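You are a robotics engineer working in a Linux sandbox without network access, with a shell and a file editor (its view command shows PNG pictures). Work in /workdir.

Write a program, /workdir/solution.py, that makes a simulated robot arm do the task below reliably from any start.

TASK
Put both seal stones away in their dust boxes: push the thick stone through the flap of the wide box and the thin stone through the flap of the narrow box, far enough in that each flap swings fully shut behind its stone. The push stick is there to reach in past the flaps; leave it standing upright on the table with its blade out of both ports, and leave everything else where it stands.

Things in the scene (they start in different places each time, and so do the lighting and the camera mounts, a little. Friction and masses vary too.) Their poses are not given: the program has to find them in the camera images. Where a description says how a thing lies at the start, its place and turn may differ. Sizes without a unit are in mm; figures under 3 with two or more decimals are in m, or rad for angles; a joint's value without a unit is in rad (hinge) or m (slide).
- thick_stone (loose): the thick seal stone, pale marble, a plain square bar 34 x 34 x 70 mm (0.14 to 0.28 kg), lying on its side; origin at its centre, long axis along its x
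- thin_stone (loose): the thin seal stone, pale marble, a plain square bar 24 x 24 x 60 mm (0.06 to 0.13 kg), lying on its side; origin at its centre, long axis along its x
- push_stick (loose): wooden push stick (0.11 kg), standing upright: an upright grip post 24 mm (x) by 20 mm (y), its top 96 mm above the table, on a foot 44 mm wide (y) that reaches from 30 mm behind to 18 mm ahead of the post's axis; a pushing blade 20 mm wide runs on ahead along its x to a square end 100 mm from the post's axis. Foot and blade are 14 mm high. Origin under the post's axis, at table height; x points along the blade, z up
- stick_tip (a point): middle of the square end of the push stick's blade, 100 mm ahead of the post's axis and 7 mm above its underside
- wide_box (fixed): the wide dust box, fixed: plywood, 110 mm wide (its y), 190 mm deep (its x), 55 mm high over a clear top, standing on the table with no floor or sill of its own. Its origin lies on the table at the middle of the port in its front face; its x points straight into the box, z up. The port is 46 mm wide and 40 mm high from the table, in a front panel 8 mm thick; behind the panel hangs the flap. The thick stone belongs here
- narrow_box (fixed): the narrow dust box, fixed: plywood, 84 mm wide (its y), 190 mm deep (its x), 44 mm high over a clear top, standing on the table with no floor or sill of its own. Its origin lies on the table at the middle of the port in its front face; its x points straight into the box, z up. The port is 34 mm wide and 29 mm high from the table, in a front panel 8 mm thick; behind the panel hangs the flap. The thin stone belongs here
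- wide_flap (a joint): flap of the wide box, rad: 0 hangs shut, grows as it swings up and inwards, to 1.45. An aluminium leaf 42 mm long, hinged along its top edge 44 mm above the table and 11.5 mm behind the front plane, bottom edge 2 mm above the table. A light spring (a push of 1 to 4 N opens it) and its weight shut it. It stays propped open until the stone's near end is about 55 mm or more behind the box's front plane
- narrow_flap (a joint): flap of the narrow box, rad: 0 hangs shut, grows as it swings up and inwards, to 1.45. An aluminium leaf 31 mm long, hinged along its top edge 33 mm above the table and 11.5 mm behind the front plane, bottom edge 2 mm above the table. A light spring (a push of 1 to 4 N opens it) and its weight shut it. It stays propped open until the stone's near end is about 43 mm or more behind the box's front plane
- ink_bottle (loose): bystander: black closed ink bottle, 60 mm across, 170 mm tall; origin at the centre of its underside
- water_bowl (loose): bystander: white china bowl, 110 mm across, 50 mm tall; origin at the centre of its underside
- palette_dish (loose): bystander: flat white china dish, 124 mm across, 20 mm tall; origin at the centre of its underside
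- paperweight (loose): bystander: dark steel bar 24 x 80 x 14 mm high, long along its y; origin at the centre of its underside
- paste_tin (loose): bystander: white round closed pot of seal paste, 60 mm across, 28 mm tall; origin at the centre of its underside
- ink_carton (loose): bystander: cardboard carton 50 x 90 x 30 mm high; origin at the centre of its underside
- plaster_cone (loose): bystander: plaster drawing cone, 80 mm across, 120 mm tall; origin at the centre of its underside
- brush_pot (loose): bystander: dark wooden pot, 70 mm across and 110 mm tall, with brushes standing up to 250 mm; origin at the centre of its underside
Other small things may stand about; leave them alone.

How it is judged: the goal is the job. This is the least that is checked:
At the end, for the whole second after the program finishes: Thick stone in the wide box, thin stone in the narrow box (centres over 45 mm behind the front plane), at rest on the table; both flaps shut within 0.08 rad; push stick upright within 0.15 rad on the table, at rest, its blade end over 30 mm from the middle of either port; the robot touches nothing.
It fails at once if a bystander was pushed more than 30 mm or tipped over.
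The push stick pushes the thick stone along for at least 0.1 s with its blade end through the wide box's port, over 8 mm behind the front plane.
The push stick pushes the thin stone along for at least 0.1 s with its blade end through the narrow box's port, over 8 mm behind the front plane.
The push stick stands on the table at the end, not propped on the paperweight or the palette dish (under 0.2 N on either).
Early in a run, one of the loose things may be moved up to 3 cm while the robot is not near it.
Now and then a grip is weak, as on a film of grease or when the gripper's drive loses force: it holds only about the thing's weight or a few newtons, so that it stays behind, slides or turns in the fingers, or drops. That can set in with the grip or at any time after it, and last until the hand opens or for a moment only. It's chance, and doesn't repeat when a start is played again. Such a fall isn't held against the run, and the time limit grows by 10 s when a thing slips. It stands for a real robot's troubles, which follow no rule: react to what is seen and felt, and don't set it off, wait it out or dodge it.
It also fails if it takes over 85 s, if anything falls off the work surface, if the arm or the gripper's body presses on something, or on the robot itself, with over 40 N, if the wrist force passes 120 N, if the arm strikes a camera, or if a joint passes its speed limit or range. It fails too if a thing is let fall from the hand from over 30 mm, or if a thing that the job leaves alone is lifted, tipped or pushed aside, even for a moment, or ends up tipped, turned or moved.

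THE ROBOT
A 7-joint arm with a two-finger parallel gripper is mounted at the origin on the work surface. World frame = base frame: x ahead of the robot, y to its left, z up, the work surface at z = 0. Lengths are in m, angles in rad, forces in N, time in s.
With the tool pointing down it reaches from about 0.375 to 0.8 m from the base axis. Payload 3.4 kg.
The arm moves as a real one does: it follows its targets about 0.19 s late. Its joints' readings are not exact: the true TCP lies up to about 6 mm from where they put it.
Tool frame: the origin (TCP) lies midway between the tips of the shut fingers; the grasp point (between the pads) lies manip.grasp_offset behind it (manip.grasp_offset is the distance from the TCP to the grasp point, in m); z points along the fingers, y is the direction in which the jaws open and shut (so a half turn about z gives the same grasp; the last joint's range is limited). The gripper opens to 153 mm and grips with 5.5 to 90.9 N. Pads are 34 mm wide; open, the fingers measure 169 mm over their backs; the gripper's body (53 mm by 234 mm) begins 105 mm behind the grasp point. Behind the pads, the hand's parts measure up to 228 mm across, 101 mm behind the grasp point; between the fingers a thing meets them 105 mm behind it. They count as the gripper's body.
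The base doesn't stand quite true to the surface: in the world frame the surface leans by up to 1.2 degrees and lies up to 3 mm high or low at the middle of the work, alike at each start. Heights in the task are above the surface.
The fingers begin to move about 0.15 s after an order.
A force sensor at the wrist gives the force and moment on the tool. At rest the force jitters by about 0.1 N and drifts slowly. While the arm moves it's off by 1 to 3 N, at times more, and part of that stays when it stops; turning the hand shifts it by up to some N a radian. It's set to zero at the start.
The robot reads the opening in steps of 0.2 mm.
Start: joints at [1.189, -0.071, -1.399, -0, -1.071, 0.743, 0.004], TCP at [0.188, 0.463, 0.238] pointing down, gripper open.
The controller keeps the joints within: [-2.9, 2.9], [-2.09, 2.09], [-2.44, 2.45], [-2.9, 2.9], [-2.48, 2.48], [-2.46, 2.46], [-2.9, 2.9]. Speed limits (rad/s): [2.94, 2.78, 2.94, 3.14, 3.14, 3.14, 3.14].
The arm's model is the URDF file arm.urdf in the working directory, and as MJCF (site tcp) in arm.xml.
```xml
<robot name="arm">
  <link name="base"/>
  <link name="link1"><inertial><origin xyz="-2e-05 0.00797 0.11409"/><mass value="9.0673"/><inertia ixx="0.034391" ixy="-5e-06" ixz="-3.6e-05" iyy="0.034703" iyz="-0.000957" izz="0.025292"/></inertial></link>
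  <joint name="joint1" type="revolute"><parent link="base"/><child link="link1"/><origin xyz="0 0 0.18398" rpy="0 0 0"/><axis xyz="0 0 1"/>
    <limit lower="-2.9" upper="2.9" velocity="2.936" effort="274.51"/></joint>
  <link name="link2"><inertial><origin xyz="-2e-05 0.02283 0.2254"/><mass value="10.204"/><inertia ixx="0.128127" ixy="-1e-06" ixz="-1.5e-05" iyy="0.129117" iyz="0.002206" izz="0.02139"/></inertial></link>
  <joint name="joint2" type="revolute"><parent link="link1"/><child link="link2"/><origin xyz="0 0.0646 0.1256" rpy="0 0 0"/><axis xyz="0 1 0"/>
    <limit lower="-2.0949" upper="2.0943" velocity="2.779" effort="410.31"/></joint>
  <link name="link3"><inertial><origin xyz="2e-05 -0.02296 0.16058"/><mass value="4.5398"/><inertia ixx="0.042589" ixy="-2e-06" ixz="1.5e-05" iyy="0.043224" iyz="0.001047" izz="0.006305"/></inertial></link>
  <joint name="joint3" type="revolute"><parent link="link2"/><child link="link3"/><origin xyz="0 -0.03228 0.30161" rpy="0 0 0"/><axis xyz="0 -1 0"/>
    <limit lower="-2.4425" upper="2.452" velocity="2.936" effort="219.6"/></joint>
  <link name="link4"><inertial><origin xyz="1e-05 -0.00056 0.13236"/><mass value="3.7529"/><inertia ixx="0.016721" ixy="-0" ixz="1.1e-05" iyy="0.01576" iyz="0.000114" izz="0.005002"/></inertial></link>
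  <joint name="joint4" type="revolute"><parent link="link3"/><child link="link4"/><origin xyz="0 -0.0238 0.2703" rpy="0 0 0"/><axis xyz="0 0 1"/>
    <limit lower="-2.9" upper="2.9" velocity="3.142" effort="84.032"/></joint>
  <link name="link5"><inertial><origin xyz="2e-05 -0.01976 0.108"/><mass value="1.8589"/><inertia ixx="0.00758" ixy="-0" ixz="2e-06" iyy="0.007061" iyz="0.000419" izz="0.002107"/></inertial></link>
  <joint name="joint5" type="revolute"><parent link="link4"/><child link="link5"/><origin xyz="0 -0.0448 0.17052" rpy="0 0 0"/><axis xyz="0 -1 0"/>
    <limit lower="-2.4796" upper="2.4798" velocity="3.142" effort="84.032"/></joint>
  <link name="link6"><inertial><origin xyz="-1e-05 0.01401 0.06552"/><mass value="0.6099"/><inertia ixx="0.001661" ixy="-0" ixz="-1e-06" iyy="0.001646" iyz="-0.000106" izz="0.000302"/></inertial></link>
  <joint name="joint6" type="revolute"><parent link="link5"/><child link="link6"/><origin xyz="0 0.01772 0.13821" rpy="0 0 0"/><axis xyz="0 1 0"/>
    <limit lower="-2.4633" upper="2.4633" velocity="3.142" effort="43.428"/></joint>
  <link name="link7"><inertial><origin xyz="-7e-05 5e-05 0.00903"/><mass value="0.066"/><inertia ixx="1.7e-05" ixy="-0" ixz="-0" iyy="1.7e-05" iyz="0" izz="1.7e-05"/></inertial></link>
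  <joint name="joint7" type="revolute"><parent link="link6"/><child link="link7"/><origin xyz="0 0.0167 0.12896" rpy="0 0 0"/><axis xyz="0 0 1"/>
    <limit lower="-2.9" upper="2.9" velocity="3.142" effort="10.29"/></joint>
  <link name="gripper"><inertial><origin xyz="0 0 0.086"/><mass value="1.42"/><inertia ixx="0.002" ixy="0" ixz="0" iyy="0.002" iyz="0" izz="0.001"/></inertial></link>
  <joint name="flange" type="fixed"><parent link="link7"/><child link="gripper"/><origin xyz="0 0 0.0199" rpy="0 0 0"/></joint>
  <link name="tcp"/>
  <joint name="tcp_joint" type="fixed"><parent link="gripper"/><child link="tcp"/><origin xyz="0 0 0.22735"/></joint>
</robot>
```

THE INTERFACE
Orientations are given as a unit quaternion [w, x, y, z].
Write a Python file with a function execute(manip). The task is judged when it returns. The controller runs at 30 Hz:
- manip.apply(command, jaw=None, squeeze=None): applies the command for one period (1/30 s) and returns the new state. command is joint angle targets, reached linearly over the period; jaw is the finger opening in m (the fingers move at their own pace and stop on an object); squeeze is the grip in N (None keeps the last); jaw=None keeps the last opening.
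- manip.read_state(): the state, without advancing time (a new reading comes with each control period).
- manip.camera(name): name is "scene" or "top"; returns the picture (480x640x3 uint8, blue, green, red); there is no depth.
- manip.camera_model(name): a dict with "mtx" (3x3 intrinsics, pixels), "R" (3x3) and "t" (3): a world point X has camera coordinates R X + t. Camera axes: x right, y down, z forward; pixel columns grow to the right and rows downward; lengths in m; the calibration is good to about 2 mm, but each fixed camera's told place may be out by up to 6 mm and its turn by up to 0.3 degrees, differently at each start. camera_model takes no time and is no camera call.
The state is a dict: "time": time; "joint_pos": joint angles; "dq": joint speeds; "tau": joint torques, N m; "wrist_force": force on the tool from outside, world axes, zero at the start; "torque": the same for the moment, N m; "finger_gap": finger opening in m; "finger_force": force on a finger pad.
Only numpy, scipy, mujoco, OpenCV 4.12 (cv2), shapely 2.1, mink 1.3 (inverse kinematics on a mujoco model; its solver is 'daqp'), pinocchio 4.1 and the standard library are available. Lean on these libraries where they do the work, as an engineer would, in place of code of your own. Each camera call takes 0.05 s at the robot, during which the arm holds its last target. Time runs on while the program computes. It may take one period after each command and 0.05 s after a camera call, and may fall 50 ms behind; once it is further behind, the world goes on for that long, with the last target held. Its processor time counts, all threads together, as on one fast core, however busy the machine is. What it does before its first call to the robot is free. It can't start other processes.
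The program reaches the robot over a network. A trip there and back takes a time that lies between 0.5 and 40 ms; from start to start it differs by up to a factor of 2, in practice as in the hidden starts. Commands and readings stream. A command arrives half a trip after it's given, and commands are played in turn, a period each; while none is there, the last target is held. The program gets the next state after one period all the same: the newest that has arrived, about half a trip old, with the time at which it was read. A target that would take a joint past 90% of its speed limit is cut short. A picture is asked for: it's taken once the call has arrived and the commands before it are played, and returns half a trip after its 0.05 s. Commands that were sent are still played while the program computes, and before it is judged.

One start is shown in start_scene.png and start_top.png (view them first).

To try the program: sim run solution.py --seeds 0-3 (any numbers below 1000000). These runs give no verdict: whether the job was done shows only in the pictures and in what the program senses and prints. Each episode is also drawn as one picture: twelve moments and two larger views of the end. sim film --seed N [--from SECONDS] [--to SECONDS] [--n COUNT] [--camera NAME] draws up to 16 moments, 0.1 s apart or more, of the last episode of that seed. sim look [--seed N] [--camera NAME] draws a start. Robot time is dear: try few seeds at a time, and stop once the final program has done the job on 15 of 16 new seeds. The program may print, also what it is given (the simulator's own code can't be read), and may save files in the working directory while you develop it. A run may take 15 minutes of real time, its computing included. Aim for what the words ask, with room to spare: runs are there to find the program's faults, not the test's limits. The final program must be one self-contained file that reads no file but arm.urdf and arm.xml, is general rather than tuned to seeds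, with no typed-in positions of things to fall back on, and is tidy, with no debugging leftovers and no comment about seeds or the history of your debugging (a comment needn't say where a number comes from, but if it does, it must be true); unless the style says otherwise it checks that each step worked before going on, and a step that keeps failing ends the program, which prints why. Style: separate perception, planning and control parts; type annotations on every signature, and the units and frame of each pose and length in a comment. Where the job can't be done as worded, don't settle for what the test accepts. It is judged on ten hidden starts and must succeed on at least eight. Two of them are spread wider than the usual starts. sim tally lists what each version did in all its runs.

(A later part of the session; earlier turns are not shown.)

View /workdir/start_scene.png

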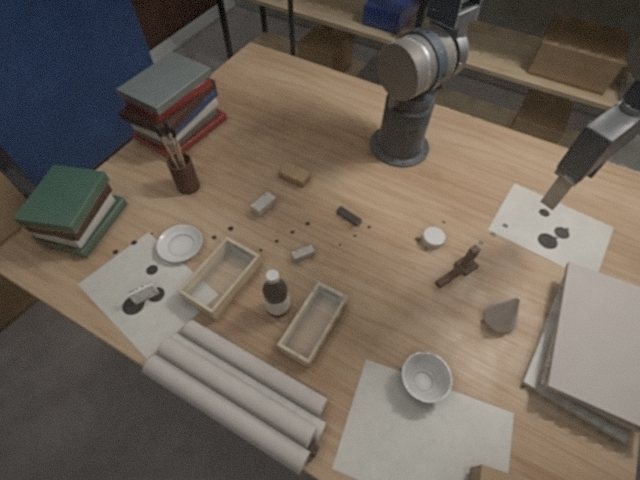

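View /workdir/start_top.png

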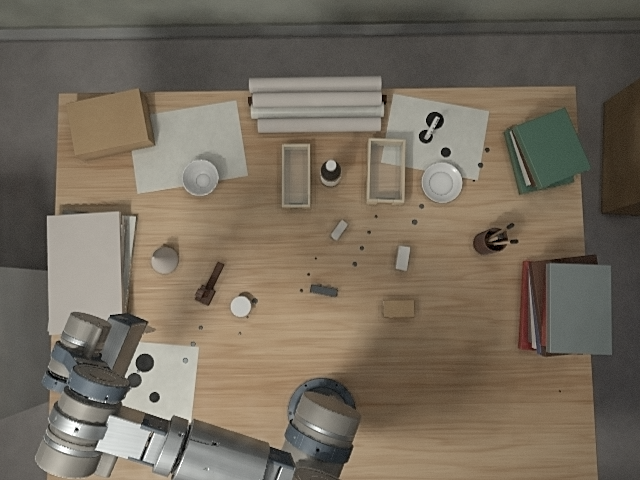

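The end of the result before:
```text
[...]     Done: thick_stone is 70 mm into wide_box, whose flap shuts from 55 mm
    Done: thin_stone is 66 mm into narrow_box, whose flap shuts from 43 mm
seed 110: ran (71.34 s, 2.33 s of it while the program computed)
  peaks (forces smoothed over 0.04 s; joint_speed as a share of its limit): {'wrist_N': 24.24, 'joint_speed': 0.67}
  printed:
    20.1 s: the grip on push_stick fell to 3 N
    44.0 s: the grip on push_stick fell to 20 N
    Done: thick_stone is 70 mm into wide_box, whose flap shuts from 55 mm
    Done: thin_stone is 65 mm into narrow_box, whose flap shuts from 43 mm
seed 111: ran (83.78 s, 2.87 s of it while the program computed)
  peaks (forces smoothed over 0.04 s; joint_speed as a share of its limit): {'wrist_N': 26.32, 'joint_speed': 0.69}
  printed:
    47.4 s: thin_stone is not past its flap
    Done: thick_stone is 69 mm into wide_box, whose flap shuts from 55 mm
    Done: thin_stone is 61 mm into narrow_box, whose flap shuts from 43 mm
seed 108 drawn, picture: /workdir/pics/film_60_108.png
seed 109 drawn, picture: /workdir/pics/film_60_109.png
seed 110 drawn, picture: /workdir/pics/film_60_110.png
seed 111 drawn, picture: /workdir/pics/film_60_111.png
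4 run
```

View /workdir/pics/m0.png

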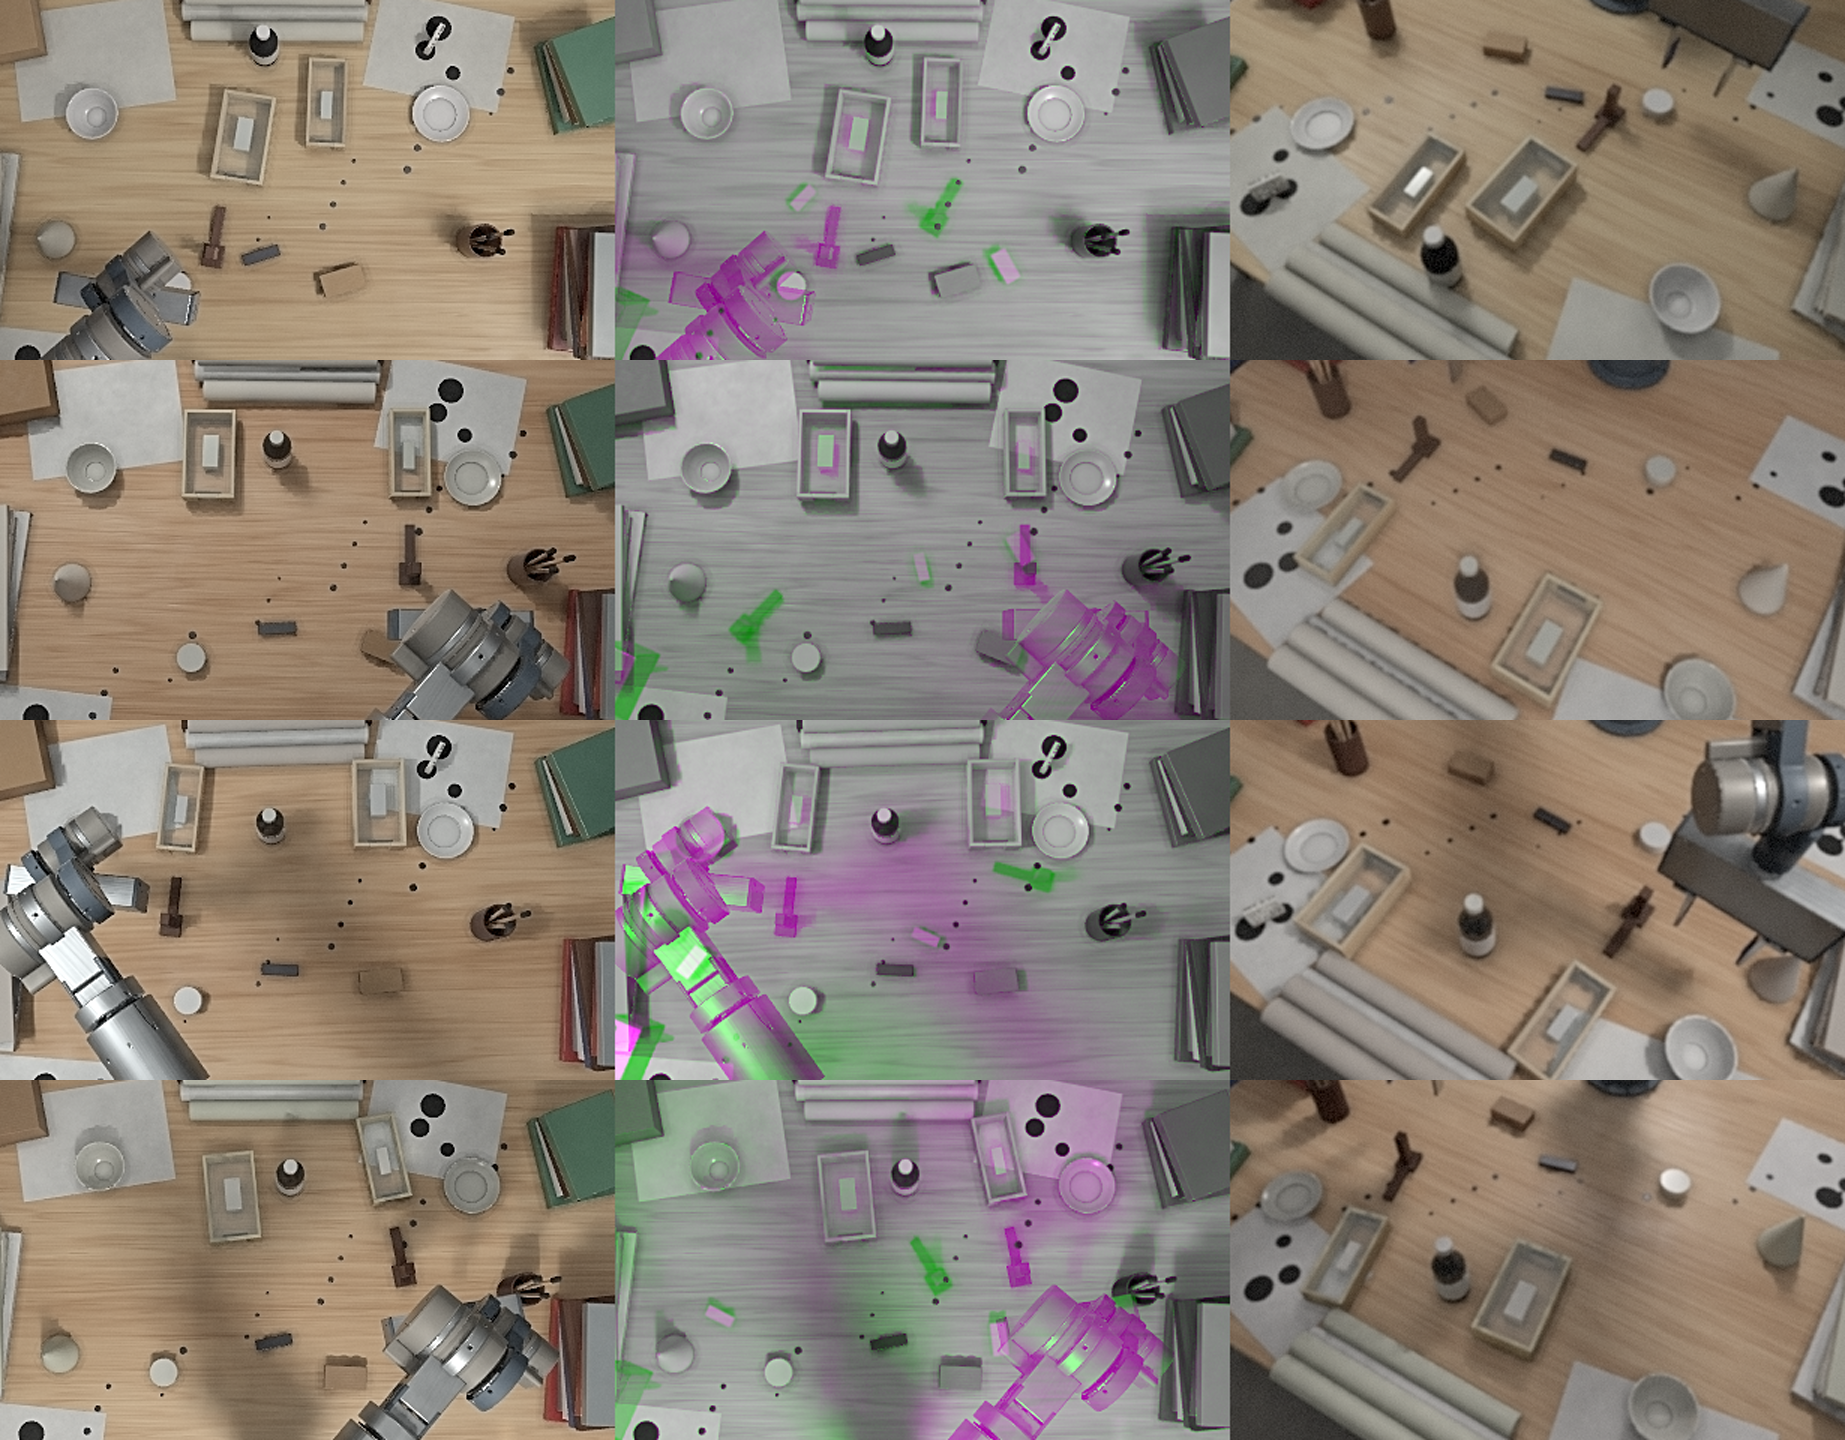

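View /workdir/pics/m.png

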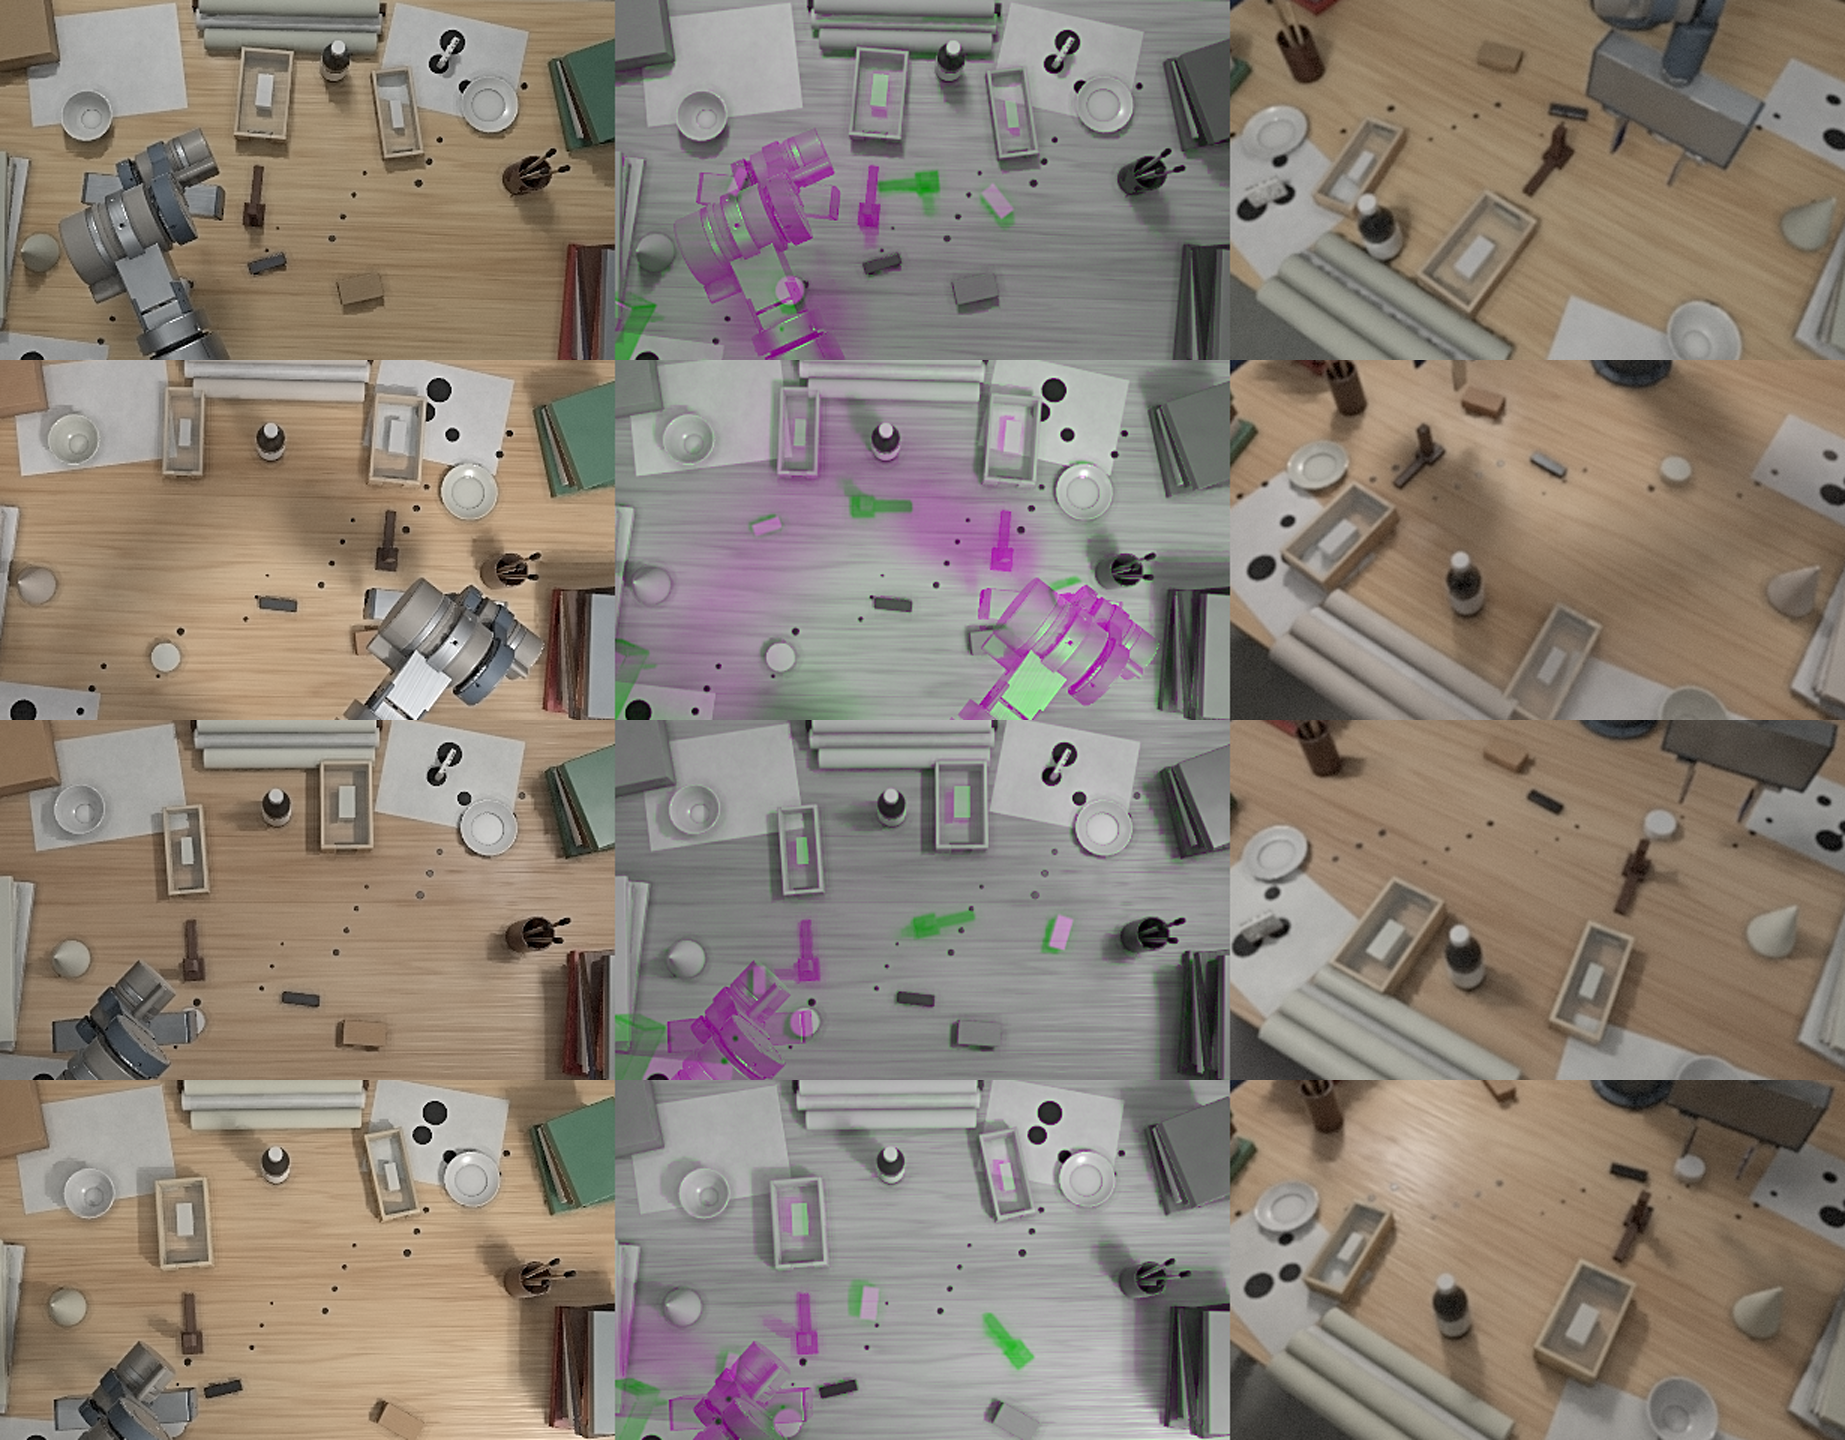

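```bash
cd /workdir; f=$(sim film --seed 111 --from 40 --to 74 --n 16 --camera scene | awk '{print $NF}'); python - <<E
import cv2,numpy as np
im=cv2.imread('$f'); out=[]
for i in range(16):
    t=im[i//4*225:(i//4+1)*225,i%4*300:(i%4+1)*300]; c=cv2.resize(t[60:180,60:220],(448,336),interpolation=2); c[:16,:90]=t[:16,:90]; out.append(c)
cv2.imwrite('pics/m.png',np.vstack([np.hstack(out[i:i+4]) for i in range(0,16,4)]))
E
sim run dev/traced.py --seeds 111
```

View /workdir/pics/m.png

```text
seed 111: ran (76.83 s, 1.99 s of it while the program computed)
  peaks (forces smoothed over 0.04 s; joint_speed as a share of its limit): {'wrist_N': 25.86, 'joint_speed': 0.69}
  printed:
      2.0-  4.6 land 0.0 at [317.7 345.8] h [ 0.9  5.  -5.2]
      2.0-  5.6 pick thin_stone off 0 h 0.006 q 0 open 0.104 gap 23.9 F 35
          rise 34
      5.6- 11.3 land -0.1 at [ 575.7 -282.8] h [ 0.8  4.8 -5. ]
     11.9- 13.1 look_at thin_stone [-87.6  -5.4  -2.8]
      0.0- 13.1 shift_thing thin_stone slide [ 1.5 -0.4  0.7  4.3  1.  -3.3]
     14.3- 16.3 pick thin_stone off -0.008 h 0.006 q 2 open 0.104 gap 23.9 F 35
     16.3- 18.2 land 0.5 at [ 586.8 -280.7] h [ 0.8  5.2 -4.8]
     18.8- 19.9 look_at thin_stone [-64.3   0.8   2.7]
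     13.1- 19.9 shift_thing thin_stone slide [ 1.5 -0.9  0.5  3.8 -0.1 -3.5]
     22.2- 24.2 pick thick_stone off 0 h 0.006 q 0 open 0.114 gap 34.0 F 35
     24.2- 27.0 land 0.9 at [484.8 185.9] h [ 1.  11.2 -2.3]
     27.5- 28.6 look_at thick_stone [-76.6  -2.4  -0.4]
     19.9- 28.6 shift_thing thick_stone slide [ 1.9 -1.6 -3.3  5.3 -0.7  0.8]
     30.7- 31.9 look_at push_stick [ 362.5 -276.5   37.2]
     31.9- 34.1 pick push_stick off 0 h 0.04 q 0 open 0.100 gap 20.0 F 35
     34.1- 36.4 land 0.7 at [ 452.2 -305.6] h [ 1.1 12.8 -1.7]
          score thin_stone 0.42 2
    41.4 s: thin_stone is not past its flap
          score thin_stone 0.29 2
     42.4- 46.2 look_at thick_stone [-76.6  -2.5  -0.8] thin_stone [59.7 -2.3 -0.7] push_stick [ 505.  -296.6    9.7]
          score thin_stone 0.54 2
     47.9- 49.7 pick thick_stone off -0.008 h 0.006 q 0 open 0.114 gap 33.8 F 35
     49.7- 51.3 land 0.4 at [479.1 185.5] h [ 1.1 12.8 -1.7]
          score thin_stone 0.54 2
     51.8- 52.9 look_at thick_stone [-75.1  -0.   -0.2]
     46.2- 52.9 shift_thing thick_stone slide [ 1.9 -1.6 -3.4  5.4 -0.8  1. ]
          score thin_stone 0.52 1
          score push_stick 0.41 1
     54.9- 56.7 pick push_stick off 0 h 0.04 q 0 open 0.100 gap 20.0 F 35
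    57.1 s: the grip on push_stick fell to 3 N
          score thin_stone 0.50 2
     58.1- 59.1 look_at thick_stone [-75.1  -0.1  -0.3] thin_stone [59.7 -2.4 -0.6] push_stick [ 505.  -297.2    9. ]
          score thin_stone 0.45 2
          score push_stick 0.43 1
     60.3- 62.4 pick push_stick off 0 h 0.04 q 0 open 0.100 gap 20.0 F 35
     62.4- 66.1 land 0.5 at [336.3 177. ] h [ 1.  12.9 -1.3]
          score thick_stone 0.64 2
     62.4- 71.5 push thick_stone [70.8 -1.1 -0.2] pitch 0
     71.5- 73.6 land 0.6 at [370.2 180.8] h [ 1.  13.4 -1. ]
          score thick_stone 0.63 2
          score thin_stone 0.54 2
     74.1- 75.2 look_at thick_stone [70.9 -1.1 -0.2] thin_stone [59.7 -2.4 -0.7] push_stick [373.4 182.8   3.1]
    Done: thick_stone is 71 mm into wide_box, whose flap shuts from 55 mm
    Done: thin_stone is 60 mm into narrow_box, whose flap shuts from 43 mm
    log 6705
seed 111 drawn, picture: /workdir/pics/film_61_111.png
1 run
```

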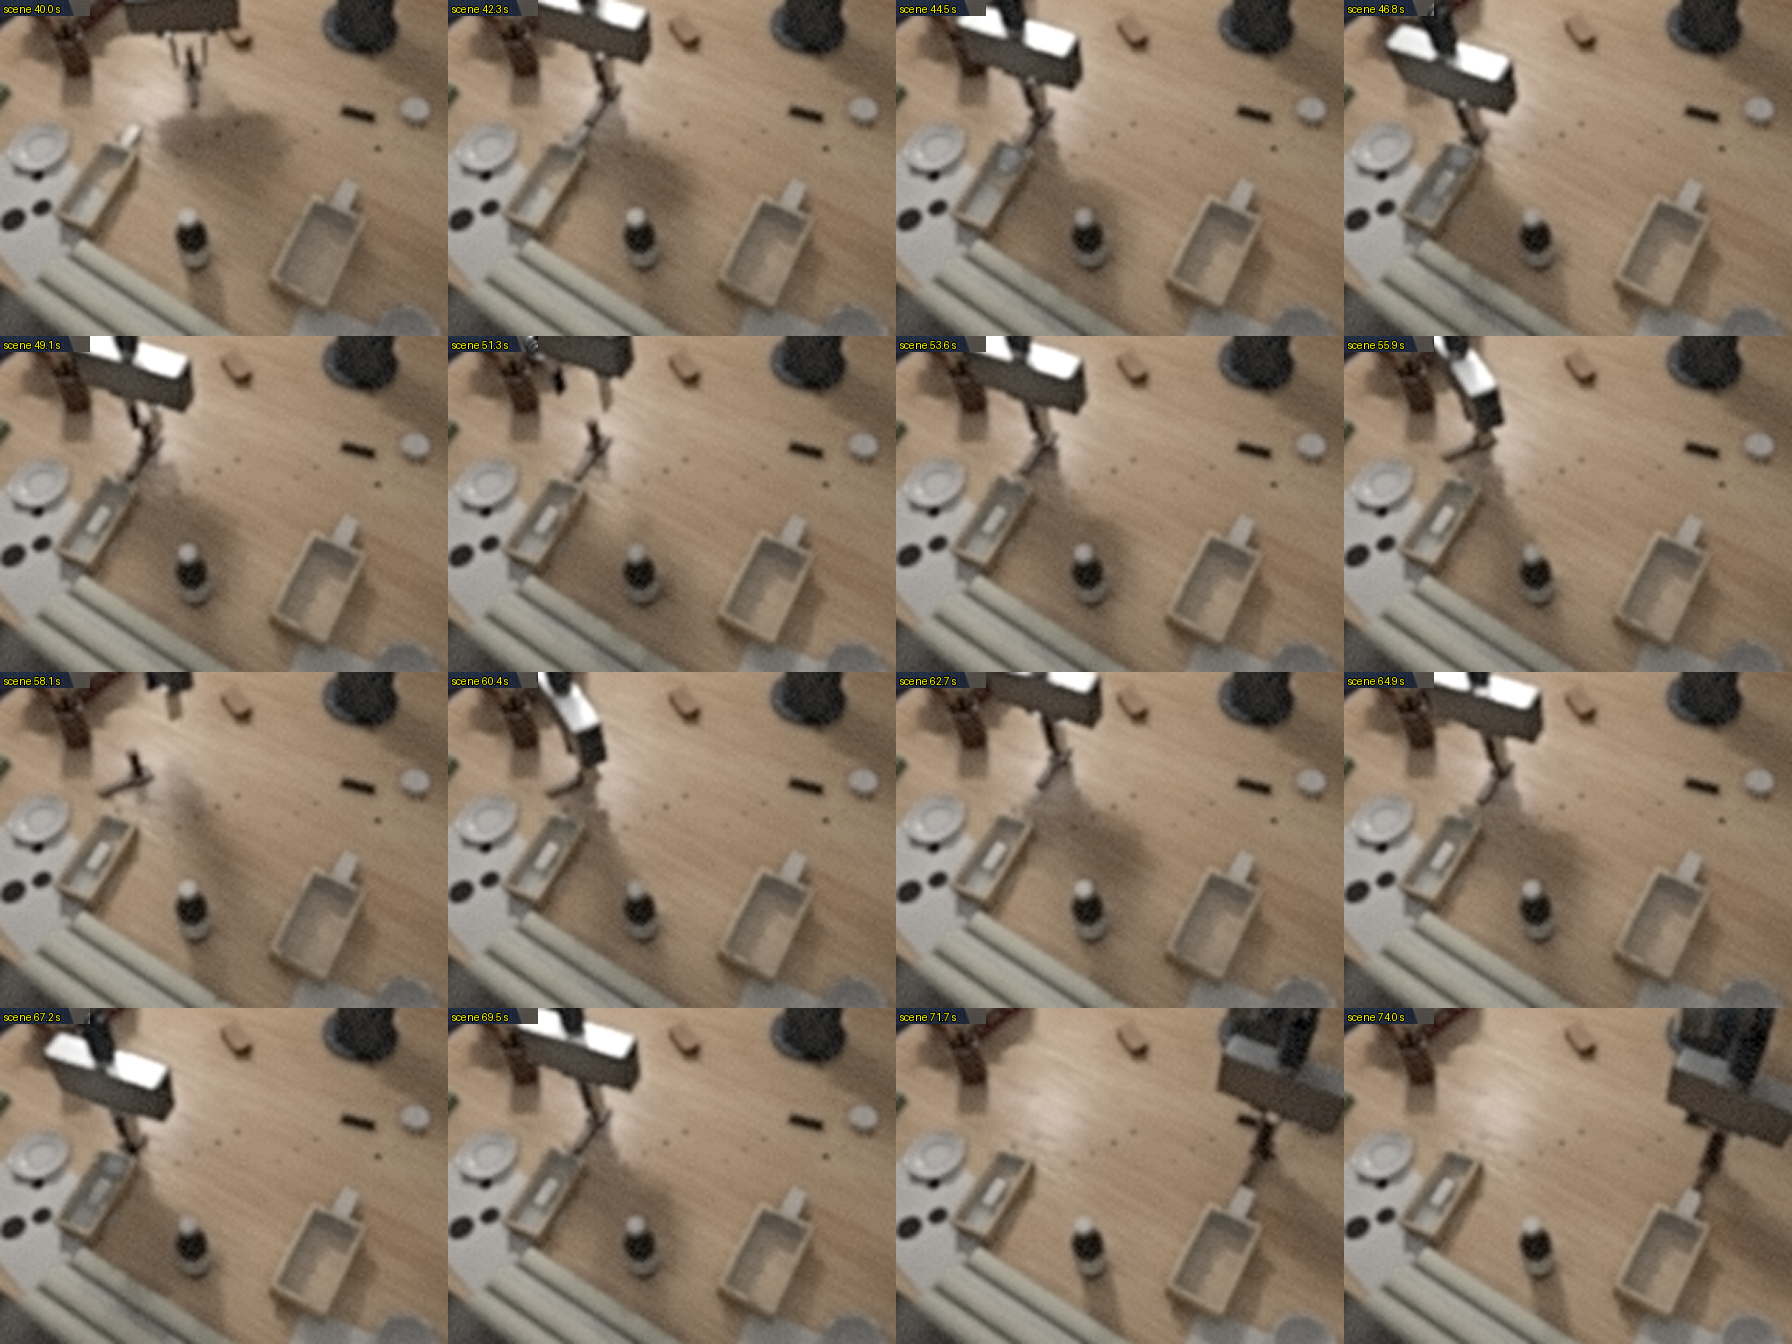

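```bash
cd /workdir; cat src/b_perception.py; cat dev/lv.py
```

```bash
cd /workdir; cat src/e_job.py
```

```bash
cd /workdir; cat src/a_common.py src/d_control.py
```

```text
# ======================================================================================
# Perception
# ======================================================================================

CELL = 0.004                                # m, grid of the template search
WORK_AREA = (0.06, -0.68, 0.90, 0.68)       # m, table frame: x, y from and to; the arm's front yard
EDGE_STEP = 0.0005                          # m, sampling across an edge


@dataclass(frozen=True)
class Camera:
    """Pinhole camera: a table point X, m, has camera coordinates rotation @ X + shift."""
    intrinsics: Array
    rotation: Array
    shift: Array

    @property
    def eye(self) -> Array:
        """Optical centre, m, table frame."""
        return -self.rotation.T @ self.shift

    def project(self, points: Array) -> Array:
        """Pixels (..., 2) of points (..., 3), m, table frame."""
        matrix = self.intrinsics @ np.c_[self.rotation, self.shift]
        return cv2.perspectiveTransform(points.reshape(1, -1, 3), matrix).reshape(*points.shape[:-1], 2)

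    def locate(self, pixels: Array, heights: Array) -> Array:
        """Places (n, 2), m, table frame, of points seen at pixels (n, 2) and known heights, m."""
        rays = at_height(pixels, 1.0) @ np.linalg.inv(self.intrinsics).T @ self.rotation
        return self.eye[:2] + rays[:, :2] * ((heights - self.eye[2]) / rays[:, 2])[:, None]

    def over_surface(self, surface: Array) -> Camera:
        """The camera in the frame of a surface given as [height at MIDDLE m, x slope, y slope]."""
        lean, pivot = lean_rotation(surface[1:]), np.r_[MIDDLE, 0]
        origin = pivot - lean @ pivot + (0, 0, surface[0])
        return Camera(self.intrinsics, self.rotation @ lean, self.shift + self.rotation @ origin)

    def moved(self, change: Array) -> Camera:
        """The camera shifted by change[:3], m, and turned by change[3:], rad; table axes."""
        rotation = self.rotation @ Rotation.from_rotvec(change[3:]).as_matrix().T
        return Camera(self.intrinsics, rotation, -rotation @ (self.eye + change[:3]))


def colour_maps(picture: Array, camera: Camera) -> dict[str, Array]:
    """Per-pixel cues, measured against the table's wood so that the lighting drops out."""
    x0, y0, x1, y1 = WORK_AREA
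    spots = camera.project(at_height(np.dstack(np.mgrid[x0:x1:0.02, y0:y1:0.02]), 0.0))
    cols, rows = np.clip(spots.reshape(-1, 2), 0, np.subtract(picture.shape[1::-1], 1)).astype(int).T
    blue, green, red = cv2.split(cv2.log(picture + 8))
    cool, ruddy = blue - red, 0.55 * red + 0.45 * blue - green
    cool -= np.percentile(cool[rows, cols], 35)
    wood = np.abs(cool[rows, cols]) < 0.05
    ruddy -= np.median(ruddy[rows, cols][wood])
    grey = cv2.cvtColor(picture, cv2.COLOR_BGR2GRAY)
    around = cv2.medianBlur(cv2.pyrDown(grey).astype(np.uint8), 35)
    light = cv2.log(grey + 8)
    shade = cv2.log(cv2.pyrUp(around).astype(np.float32) + 8) - light
    pale, dark = np.clip(cool / 0.22, 0, 1), np.clip((shade - 0.15) / 0.4, 0, 1)
    return {"light": light, "cool": cool, "ruddy": ruddy, "grey": grey, "pale": pale,
            "marble": picture[..., 0] - 0.5 * picture[..., 2],
            "wood": np.float32((np.abs(cool) < 0.12) & (np.abs(ruddy) < 0.05) & (shade < 0.7)),
            "glazed": np.clip(cool / 0.1, 0, 1),
            "white": pale * (1 - dark),
            "steel": pale * np.clip(shade / 0.4, 0, 1),
            "black": np.clip((shade - 0.3) / 0.6, 0, 1),
            "brown": np.clip(ruddy / 0.04, 0, 1) * np.clip(shade / 0.35, 0, 1)}


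@dataclass(frozen=True)
class View:
    """One picture's cues, its camera, and the parts of the robot that may be in the way."""
    camera: Camera
    maps: dict[str, Array]
    robot: list[Block]

    def sample(self, cue: str, points: Array, method: int = cv2.INTER_LINEAR) -> Array:
        """A cue at points (rows, cols, 3), m, table frame."""
        pixels = self.camera.project(points).astype(np.float32)
        return cv2.remap(self.maps[cue], pixels, None, method, borderMode=cv2.BORDER_REPLICATE)

    def sees(self, points: Array, others: Sequence[Block] = ()) -> Array:
        """Whether points (..., 3), m, table frame, are in the picture and not hidden."""
        pixels = self.camera.project(points)
        inside = ((pixels >= 0) & (pixels < self.maps["grey"].shape[::-1])).all(-1)
        return inside & ~hidden([*self.robot, *others], points, self.camera.eye)


@dataclass(frozen=True)
class Mark:
    """A level patch by which a thing is known; m, own frame."""
    cue: str            # a colour cue that fills the patch, or "edge" for its outline
    shape: Shape
    height: float
    weight: float = 1.0
    stands_out: bool = True     # whether the cue is absent just around the patch


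def patch(cue: str, shape: Shape, height: float) -> tuple[Mark, ...]:
    """Marks of a coloured face with a sharp outline; m, own frame."""
    return Mark(cue, shape, height), Mark("edge", shape, height)


def bare_around(shape: Shape, weight: float = 0.5) -> Mark:
    """Mark of bare table all round an outline; m, own frame."""
    return Mark("wood", shape.buffer(0.025) - shape.buffer(0.005), 0.012, weight, stands_out=False)


ROUND = np.zeros(1)
HALF_TURN = np.radians(np.arange(-90, 90, 10))
FULL_TURN = np.radians(np.arange(-180, 180, 10))
FACING_ROBOT = np.radians(np.arange(-44, 45, 4))

# Marks and the yaws to try, rad.
LOOKS: dict[str, tuple[tuple[Mark, ...], Array]] = {
    **{p.box: ((Mark("edge", box_outline(p) - box_outline(p).buffer(-BOX_WALL), p.box_height),
                Mark("glazed", box_outline(p), p.box_height, 0.7)), FACING_ROBOT) for p in PAIRS},
    STICK: ((Mark("brown", STICK_SOLE, 0.010, 2.0), Mark("edge", STICK_SOLE, 0.010), bare_around(STICK_SOLE)),
            FULL_TURN),
    "ink_bottle": ((Mark("black", disc(0.056), 0.110), Mark("white", disc(0.028), 0.168),
                    Mark("edge", disc(0.028), 0.168, 0.5)), ROUND),
    "palette_dish": ((Mark("edge", disc(0.122), 0.020), Mark("white", disc(0.124), 0.020, 0.5)), ROUND),
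    "water_bowl": ((Mark("edge", disc(0.108), 0.050), Mark("white", disc(0.110), 0.050, 0.5)), ROUND),
    "paste_tin": (patch("white", disc(0.060), 0.028), ROUND),
    "plaster_cone": ((Mark("pale", disc(0.078), 0.004), Mark("edge", disc(0.080), 0.0)), ROUND),
    "brush_pot": ((Mark("brown", disc(0.070), 0.020), Mark("black", disc(0.070), 0.100),
                   Mark("edge", disc(0.070), 0.0), Mark("edge", disc(0.070), 0.110)), ROUND),
    "paperweight": ((*patch("steel", rect(0.024, 0.080), 0.012), bare_around(rect(0.024, 0.080))), HALF_TURN),
    **{p.stone: (patch("white", rect(p.length, p.side), p.side), HALF_TURN) for p in PAIRS},
    "ink_carton": ((Mark("edge", rect(0.050, 0.090), 0.030), bare_around(rect(0.050, 0.090), 0.9)), HALF_TURN),
}


@cache
def kernels(mark: Mark, yaw: float) -> list[Array]:
    """Correlation kernels of a mark turned by yaw, rad; a perfect match scores about 1."""
    shape = place_shape(mark.shape, np.array([0, 0, yaw]))
    reach = int(np.abs(shape.bounds).max() / CELL) + 5
    x, y = np.mgrid[-reach:reach + 1, -reach:reach + 1] * CELL
    if mark.cue == "edge":
        start, end, normal = outline_pieces(shape, CELL / 2)
        middle = (start + end) / 2
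        share_x, share_y = (np.clip(1 - np.abs(y[0][:, None] - middle[:, k]) / CELL, 0, 1) for k in (0, 1))
        angle = 2 * np.arctan2(normal[:, 1], normal[:, 0])
        return [np.float32(share_x * part @ share_y.T / len(angle)) for part in (np.cos(angle), np.sin(angle))]
    depth = shapely.distance(shape.boundary, shapely.points(x, y))
    depth *= np.where(shapely.contains_xy(shape, x, y), 1, -1)
    inside = np.clip(depth / CELL + 0.5, 0, 1)
    border = np.clip(1.5 - np.abs(depth / CELL + 2), 0, 1)
    return [np.float32(inside / inside.sum() - mark.stands_out * border / border.sum())]


class Search:
    """Views resampled as level slices over an area (x, y from and to; m, table frame)."""

    def __init__(self, views: Sequence[View], area: Sequence[float]) -> None:
        self.views = views
        self.grid = np.dstack(np.mgrid[area[0]:area[2]:CELL, area[1]:area[3]:CELL])  # m, table frame
        self._size = [fft.next_fast_len(n + 16, real=True) for n in self.grid.shape[:2]]
        self._spectra: dict[tuple[str, float], list[Array]] = {}

    @staticmethod
    def _edges(view: View, points: Array) -> Array:
        """Edge direction, as the cosine and sine of twice its angle, fading where edges are faint."""
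        xx = yy = xy = 0.0
        for cue, gain in (("light", 1.0), ("cool", 1.0), ("ruddy", 2.0)):
            level = gain * view.sample(cue, points)
            dx, dy = cv2.Sobel(level, -1, 0, 1, scale=1 / 8), cv2.Sobel(level, -1, 1, 0, scale=1 / 8)
            xx, yy, xy = xx + dx * dx, yy + dy * dy, xy + dx * dy
        return np.array([xx - yy, 2 * xy]) / (xx + yy + 0.04 ** 2)

    def spectra(self, cue: str, height: float) -> list[Array]:
        """Fourier transforms of a cue at a height, m, averaged over the views that see each place."""
        if (cue, height) not in self._spectra:
            points = at_height(self.grid, height)
            total, count = 0.0, 1e-3
            for view in self.views:
                seen = cv2.resize(np.float32(view.sees(points[2::4, 2::4])), points.shape[1::-1])
                layers = self._edges(view, points) if cue == "edge" else view.sample(cue, points)[None]
                total, count = total + layers * seen, count + seen
            self._spectra[cue, height] = list(fft.rfft2(np.float32(total / count), self._size))
        return self._spectra[cue, height]

    def _transform(self, kernel: Array) -> Array:
        """What to multiply a spectrum by to correlate it with a centred kernel."""
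        padded = np.zeros(self._size, np.float32)
        mirrored = len(kernel) // 2 - np.arange(len(kernel))
        padded[np.ix_(mirrored, mirrored)] = kernel
        return fft.rfft2(padded)

    def find(self, name: str, allowed: Shape, yaws: Array | None = None) -> tuple[Pose, float]:
        """Best match of a thing with its origin in `allowed` (m, table frame), and its score."""
        marks, all_yaws = LOOKS[name]
        mask = shapely.contains_xy(allowed, self.grid[..., 0], self.grid[..., 1]).astype(np.uint8)
        best, best_score = np.zeros(3), -1.0
        for yaw in all_yaws if yaws is None else yaws:
            product = sum(mark.weight * spectrum * self._transform(kernel) for mark in marks
                          for spectrum, kernel in zip(self.spectra(mark.cue, mark.height), kernels(mark, yaw)))
            scores = fft.irfft2(product, self._size)[:mask.shape[0], :mask.shape[1]]
            _, score, _, (col, row) = cv2.minMaxLoc(scores, mask)
            if score > best_score:
                best, best_score = np.r_[self.grid[row, col], yaw], score
        return best, best_score / sum(mark.weight for mark in marks)


def find_within(name: str, region: Shape, yaw: float, swing: float, views: Sequence[View]) -> tuple[Pose, float]:
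    """Best match with its origin in a region (m, table frame) and within `swing` of `yaw` (rad)."""
    reach = np.abs(SOLIDS[name][0][0].bounds).max() + 0.025
    yaws = LOOKS[name][1]
    yaws = yaws[np.abs(wrap(yaws - yaw, np.pi if yaws is HALF_TURN else 2 * np.pi)) <= swing]
    return Search(views, region.buffer(reach).bounds).find(name, region, yaws)


def edge_offsets(name: str, pose: Pose, view: View, others: Sequence[Block], span: float) -> Array:
    """Where the picture puts each piece of a thing's outline, within `span` m of the model's.

    Rows: the piece's middle (x, y m, table frame), its normal, its offset along that (m), a weight.
    """
    is_box = name in BOXES
    shape = SOLIDS[name][0][0].buffer(-is_box * BOX_WALL / 2)
    start, end, normal = outline_pieces(place_shape(shape, pose), 0.030 if is_box else 0.018)
    middle = (start + end) / 2
    height = np.full(len(start), SOLIDS[name][0][1])
    if name == STICK:   # top and sides are alike, so the near sides end at the surface
        height[((view.camera.eye[:2] - middle) * normal).sum(1) > 0] = 0.0
    flank, wall = round(0.0015 / EDGE_STEP), round(BOX_WALL / 2 / EDGE_STEP) * is_box
    inner = round(span / EDGE_STEP)
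    across = np.arange(-inner - flank - wall, inner + flank + wall + 1) * EDGE_STEP
    along = start[:, None] + (end - start)[:, None] * np.linspace(0.15, 0.85, 6)[:, None]
    points = at_height(along[:, :, None] + normal[:, None, None] * across[:, None], height[:, None, None])
    cue = "marble" if name in STONES else "grey"
    profile = view.sample(cue, points.reshape(-1, len(across), 3), cv2.INTER_CUBIC)
    profile = profile.reshape(points.shape[:3]).mean(1) * (-1 if name == STICK else 1)
    fall = profile[:, :-2 * flank] - profile[:, 2 * flank:]
    if is_box:          # a wall top is a bright stripe: a rise, then a fall
        fall = fall[:, 2 * wall:] - fall[:, :-2 * wall]
    peak, strength = fall.argmax(1), fall.max(1)
    crest = np.clip(fall - 0.7 * strength[:, None], 1e-9, None)
    offset = (crest @ np.arange(-inner, inner + 1)) / crest.sum(1) * EDGE_STEP
    usable = (peak > 0) & (peak < 2 * inner) & (strength > 2)
    usable &= view.sees(points[:, ::5, ::len(across) - 1], others).all((1, 2))
    weight = np.sqrt(np.linalg.norm(end - start, axis=1) / 0.02) * np.clip(strength / 20, 0, 1)
    return np.c_[middle, normal, offset, weight][usable]


def fit_edges(name: str, pose: Pose, views: Sequence[View], others: Sequence[Block] = ()) -> Pose:
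    """Refine a pose to a fraction of a pixel by robust least squares on the outline's edges."""
    for span in (0.006, 0.004, 0.003):
        rows = np.vstack([edge_offsets(name, pose, view, others, span) for view in views])
        arm, normal, offset, weight = rows[:, :2] - pose[:2], rows[:, 2:4], rows[:, 4], rows[:, 5]
        # Unknowns: shift in x and y, turn, and the swelling of the outline by blur.
        design = np.c_[normal, arm[:, 0] * normal[:, 1] - arm[:, 1] * normal[:, 0], np.ones(len(rows))]
        trust, step = weight ** 2, np.zeros(4)
        for _ in range(5):
            step = np.linalg.solve(design.T * trust @ design + np.diag([0.02, 0.02, 1e-5, 0.3]),
                                   design.T * trust @ offset)
            trust = weight ** 2 / (1 + ((offset - design @ step) / (span / 3)) ** 2)
        pose = pose + step[:3]
    return pose


def landmarks(name: str, pose: Pose) -> Array:
    """Points along the top outline of a thing's footprint prism, m, table frame."""
    shape, height = SOLIDS[name][0]
    return at_height(place_points(outline_pieces(shape, 0.02)[0], pose), height)


class Perception:
    """Finds the things in the two cameras' pictures and keeps track of them."""

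    MIN_SCORE = 0.3

    def __init__(self) -> None:
        self.cameras: dict[str, Camera] = {}
        self.poses: dict[str, Pose] = {}
        self.strays: list[Shape] = []       # outlines of small unlisted things, m, table frame
        self.surface = np.zeros(3)          # height at MIDDLE (m, base frame), x slope, y slope
        self.scores: dict[str, float] = {}  # how well each thing matched when it was found
        for marks, yaws in LOOKS.values():
            for mark, yaw in itertools.product(marks, yaws):
                kernels(mark, yaw)

    def view(self, camera: str, picture: Array, robot: list[Block]) -> View:
        """Prepare a picture (float, BGR) for measuring."""
        return View(self.cameras[camera], colour_maps(picture, self.cameras[camera]), robot)

    def survey(self, top: View, scene: View) -> None:
        """Find everything from scratch, and bring the two cameras into agreement."""
        self.discover(BOXES, [top])
        shift = np.mean([pose - find_within(name, place_shape(disc(0.07), pose), pose[2], 0.08, [scene])[0]
                         for name, pose in self.poses.items()], axis=0)
        rough = replace(scene, camera=scene.camera.moved(np.r_[shift[:2], 0, 0, 0, 0]))
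        self.discover([name for name in LOOKS if name not in BOXES], [top, rough])
        self._register([top, rough])
        views = [replace(top, camera=self.cameras["top"]), replace(scene, camera=self.cameras["scene"])]
        for name, pose in self.poses.items():
            pose[:2] = views[0].camera.locate(top.camera.project(at_height(pose[None, :2], 0.0)), np.zeros(1))[0]
        for name in WORKPIECES:
            self.poses[name] = self._refine(name, self.poses[name], views)
        self._find_strays(views[0])

    def discover(self, names: Sequence[str], views: Sequence[View]) -> None:
        """Search all the free surface for things; where two claim one place, the better match has it."""
        search = Search(views, WORK_AREA)
        self.poses = {name: pose for name, pose in self.poses.items() if name not in names}
        claims = {name: search.find(name, self._free_for(name)) for name in names}
        while claims:
            name = max(claims, key=lambda claimant: claims[claimant][1])
            pose, score = claims.pop(name)
            if not shapely.contains_xy(self._free_for(name), *pose[:2]):
                claims[name] = search.find(name, self._free_for(name))
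            elif score >= max(self.MIN_SCORE, 0.7 * self.scores.get(name, 0.0)):
                self.poses[name], self.scores[name] = self._refine(name, pose, views), score
            elif name in WORKPIECES:
                raise JobError(f"{name} is not to be seen")

    def _free_for(self, name: str) -> Shape:
        """Where a thing's origin can be without its running into known things; m, table frame."""
        taken = shapely.union_all([footprint(other, pose) for other, pose in self.poses.items()])
        girth = SOLIDS[name][0][0].exterior.distance(shapely.Point(0, 0))
        return shapely.box(*WORK_AREA).buffer(-0.04) - taken.buffer(max(girth - CELL, 0.012))

    def track(self, name: str, views: Sequence[View], radius: float = 0.04, ignore: float = 0.0) -> bool:
        """Find a thing again within `radius` m of its last pose; False if it is not to be seen.

        A stone that has been pushed is sought all along the line of the push instead.
        The last pose is kept if the thing seems to have moved by less than `ignore` m.
        """
        last = self.poses[name]
        region, swing = place_shape(disc(2 * radius), last), np.pi
        enough = self.MIN_SCORE if name in WORKPIECES else 0.75 * self.scores[name]
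        for box in BOXES:
            if footprint(name, last).intersects(footprint(box, self.poses[box]).buffer(-BOX_WALL)):
                swing, enough = 0.2, 0.7 * enough       # the port keeps it straight; the clear top dulls it
                if name in STONES:
                    region = place_shape(shapely.box(-0.11, -0.013, 0.15, 0.013), self.poses[box])
        views = [view for view in views if view.sees(landmarks(name, last)).mean() > 0.9]
        if not views:
            return False
        pose, score = find_within(name, region, last[2], swing, views)
        if score < enough:
            return False
        pose = self._refine(name, pose, views)
        if np.linalg.norm((pose - last)[:2]) >= ignore:
            self.poses[name] = pose
        return True

    def _refine(self, name: str, pose: Pose, views: Sequence[View]) -> Pose:
        """A workpiece's pose from its edges; the coarse match is enough for a bystander."""
        return fit_edges(name, pose, views, self.screens(name, pose)) if name in WORKPIECES else pose

    def _register(self, views: Sequence[View]) -> None:
        """Fit both cameras' errors and the surface so that the workpieces agree in the two views."""
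        heights = np.array([SOLIDS[name][0][1] for name in WORKPIECES])
        pixels = [view.camera.project(np.array([landmarks(name, self._refine(name, self.poses[name], [view])).mean(0)
                                                for name in WORKPIECES])) for view in views]
        told = [self.cameras["top"], self.cameras["scene"]]
        spread = np.r_[([0.003] * 3 + [0.0025] * 3) * 2, 0.002, 0.012, 0.012]   # m and rad

        def corrected(errors: Array) -> list[Camera]:
            *changes, surface = np.split(errors * spread, [6, 12])
            return [camera.moved(change).over_surface(surface) for camera, change in zip(told, changes)]

        def misfit(errors: Array) -> Array:
            first, second = (camera.locate(seen, heights) for camera, seen in zip(corrected(errors), pixels))
            return np.r_[(first - second).ravel() / 0.0005, errors]

        best = least_squares(misfit, np.zeros(len(spread)), loss="soft_l1", f_scale=2.0).x
        self.cameras = dict(zip(("top", "scene"), corrected(best)))
        self.surface = (best * spread)[12:]

    def _find_strays(self, top: View) -> None:
        """Note patches that are not wood, not a listed thing, and in size between a blot and a sheet."""
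        grid = Search([top], WORK_AREA).grid
        foreign = np.uint8(top.sample("wood", at_height(grid, 0.015)) < 0.5)
        foreign = cv2.morphologyEx(foreign, cv2.MORPH_OPEN, np.ones((3, 3), np.uint8))
        known = shapely.union_all([footprint(name, pose) for name, pose in self.poses.items()])
        for contour in cv2.findContours(foreign, cv2.RETR_EXTERNAL, cv2.CHAIN_APPROX_SIMPLE)[0]:
            shape = shapely.multipoints(grid[contour[:, 0, 1], contour[:, 0, 0]]).convex_hull
            if 0.020 ** 2 < shape.area < 0.100 ** 2 and shape.distance(known) > 0.008:
                self.strays.append(shape)

    def screens(self, name: str, pose: Pose) -> list[Block]:
        """The things that may hide part of the outline of thing `name`, were it at `pose`."""
        blocks = []
        for other, place in {**self.poses, name: pose}.items():
            if other == STICK:
                centre, half = (0, 0, 0.056), (0.013, 0.011, 0.041)
            elif other in BOXES and other != name:     # the front panel with its flap
                height = PAIR_OF[other].box_height
                centre, half = (0.014, 0, height / 2), (0.018, PAIR_OF[other].box_width / 2 + 0.004, height / 2)
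            elif other == "ink_bottle" and other != name:
                centre, half = (0, 0, 0.085), (0.026, 0.026, 0.085)
            else:
                continue
            blocks.append(Block(place_points(np.array(centre), place),
                                Rotation.from_euler("z", place[2]).as_matrix(), np.array(half)))
        return blocks


import sys; sys.path.insert(0,'dev')
from lg import *; from solution import *
cols=[]
for a in sys.argv[1:]:
    k,t,n=a.split(':'); L,IM=load(k); t=float(t)
    i=min((i for i,x in enumerate(IM) if x[1]=='scene'),key=lambda i:abs(IM[i][0]-t))
    P=Perception(); P.poses=dict(IM[i][5]); P.cameras={x[1]:x[4] for x in IM[i-1:i+1]}
    V=[P.view(x[1],x[2].astype('f4'),x[3]) for x in IM[i-1:i+1]]; P.scores={n:.5}
    ok=P.track(n,V,.05,np.pi); print(a,ok,Planner(P.poses,[],None).stone_in_box(PAIR_OF[n])*[1e3,1e3,57.3] if n in STONES else P.poses[n],[v.sees(landmarks(n,P.poses[n])).mean() for v in V]); col=[]
    for v,x in zip(V,IM[i-1:i+1]):
        uv=v.camera.project(landmarks(n,P.poses[n])); r=32; c=uv.mean(0).astype(int)-r; f=384/(2*r)
        im=np.clip(cv2.resize(x[2][c[1]:c[1]+2*r,c[0]:c[0]+2*r],(384,384),interpolation=2)*1.7-30,0,255).astype('u1')
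        for q in (uv-c+.5)*f-.5: cv2.circle(im,tuple(q.round().astype(int)),1,(0,0,255),-1)
        col.append(im)
    cols.append(np.vstack(col))
cv2.imwrite('pics/m.png',np.hstack(cols))
```

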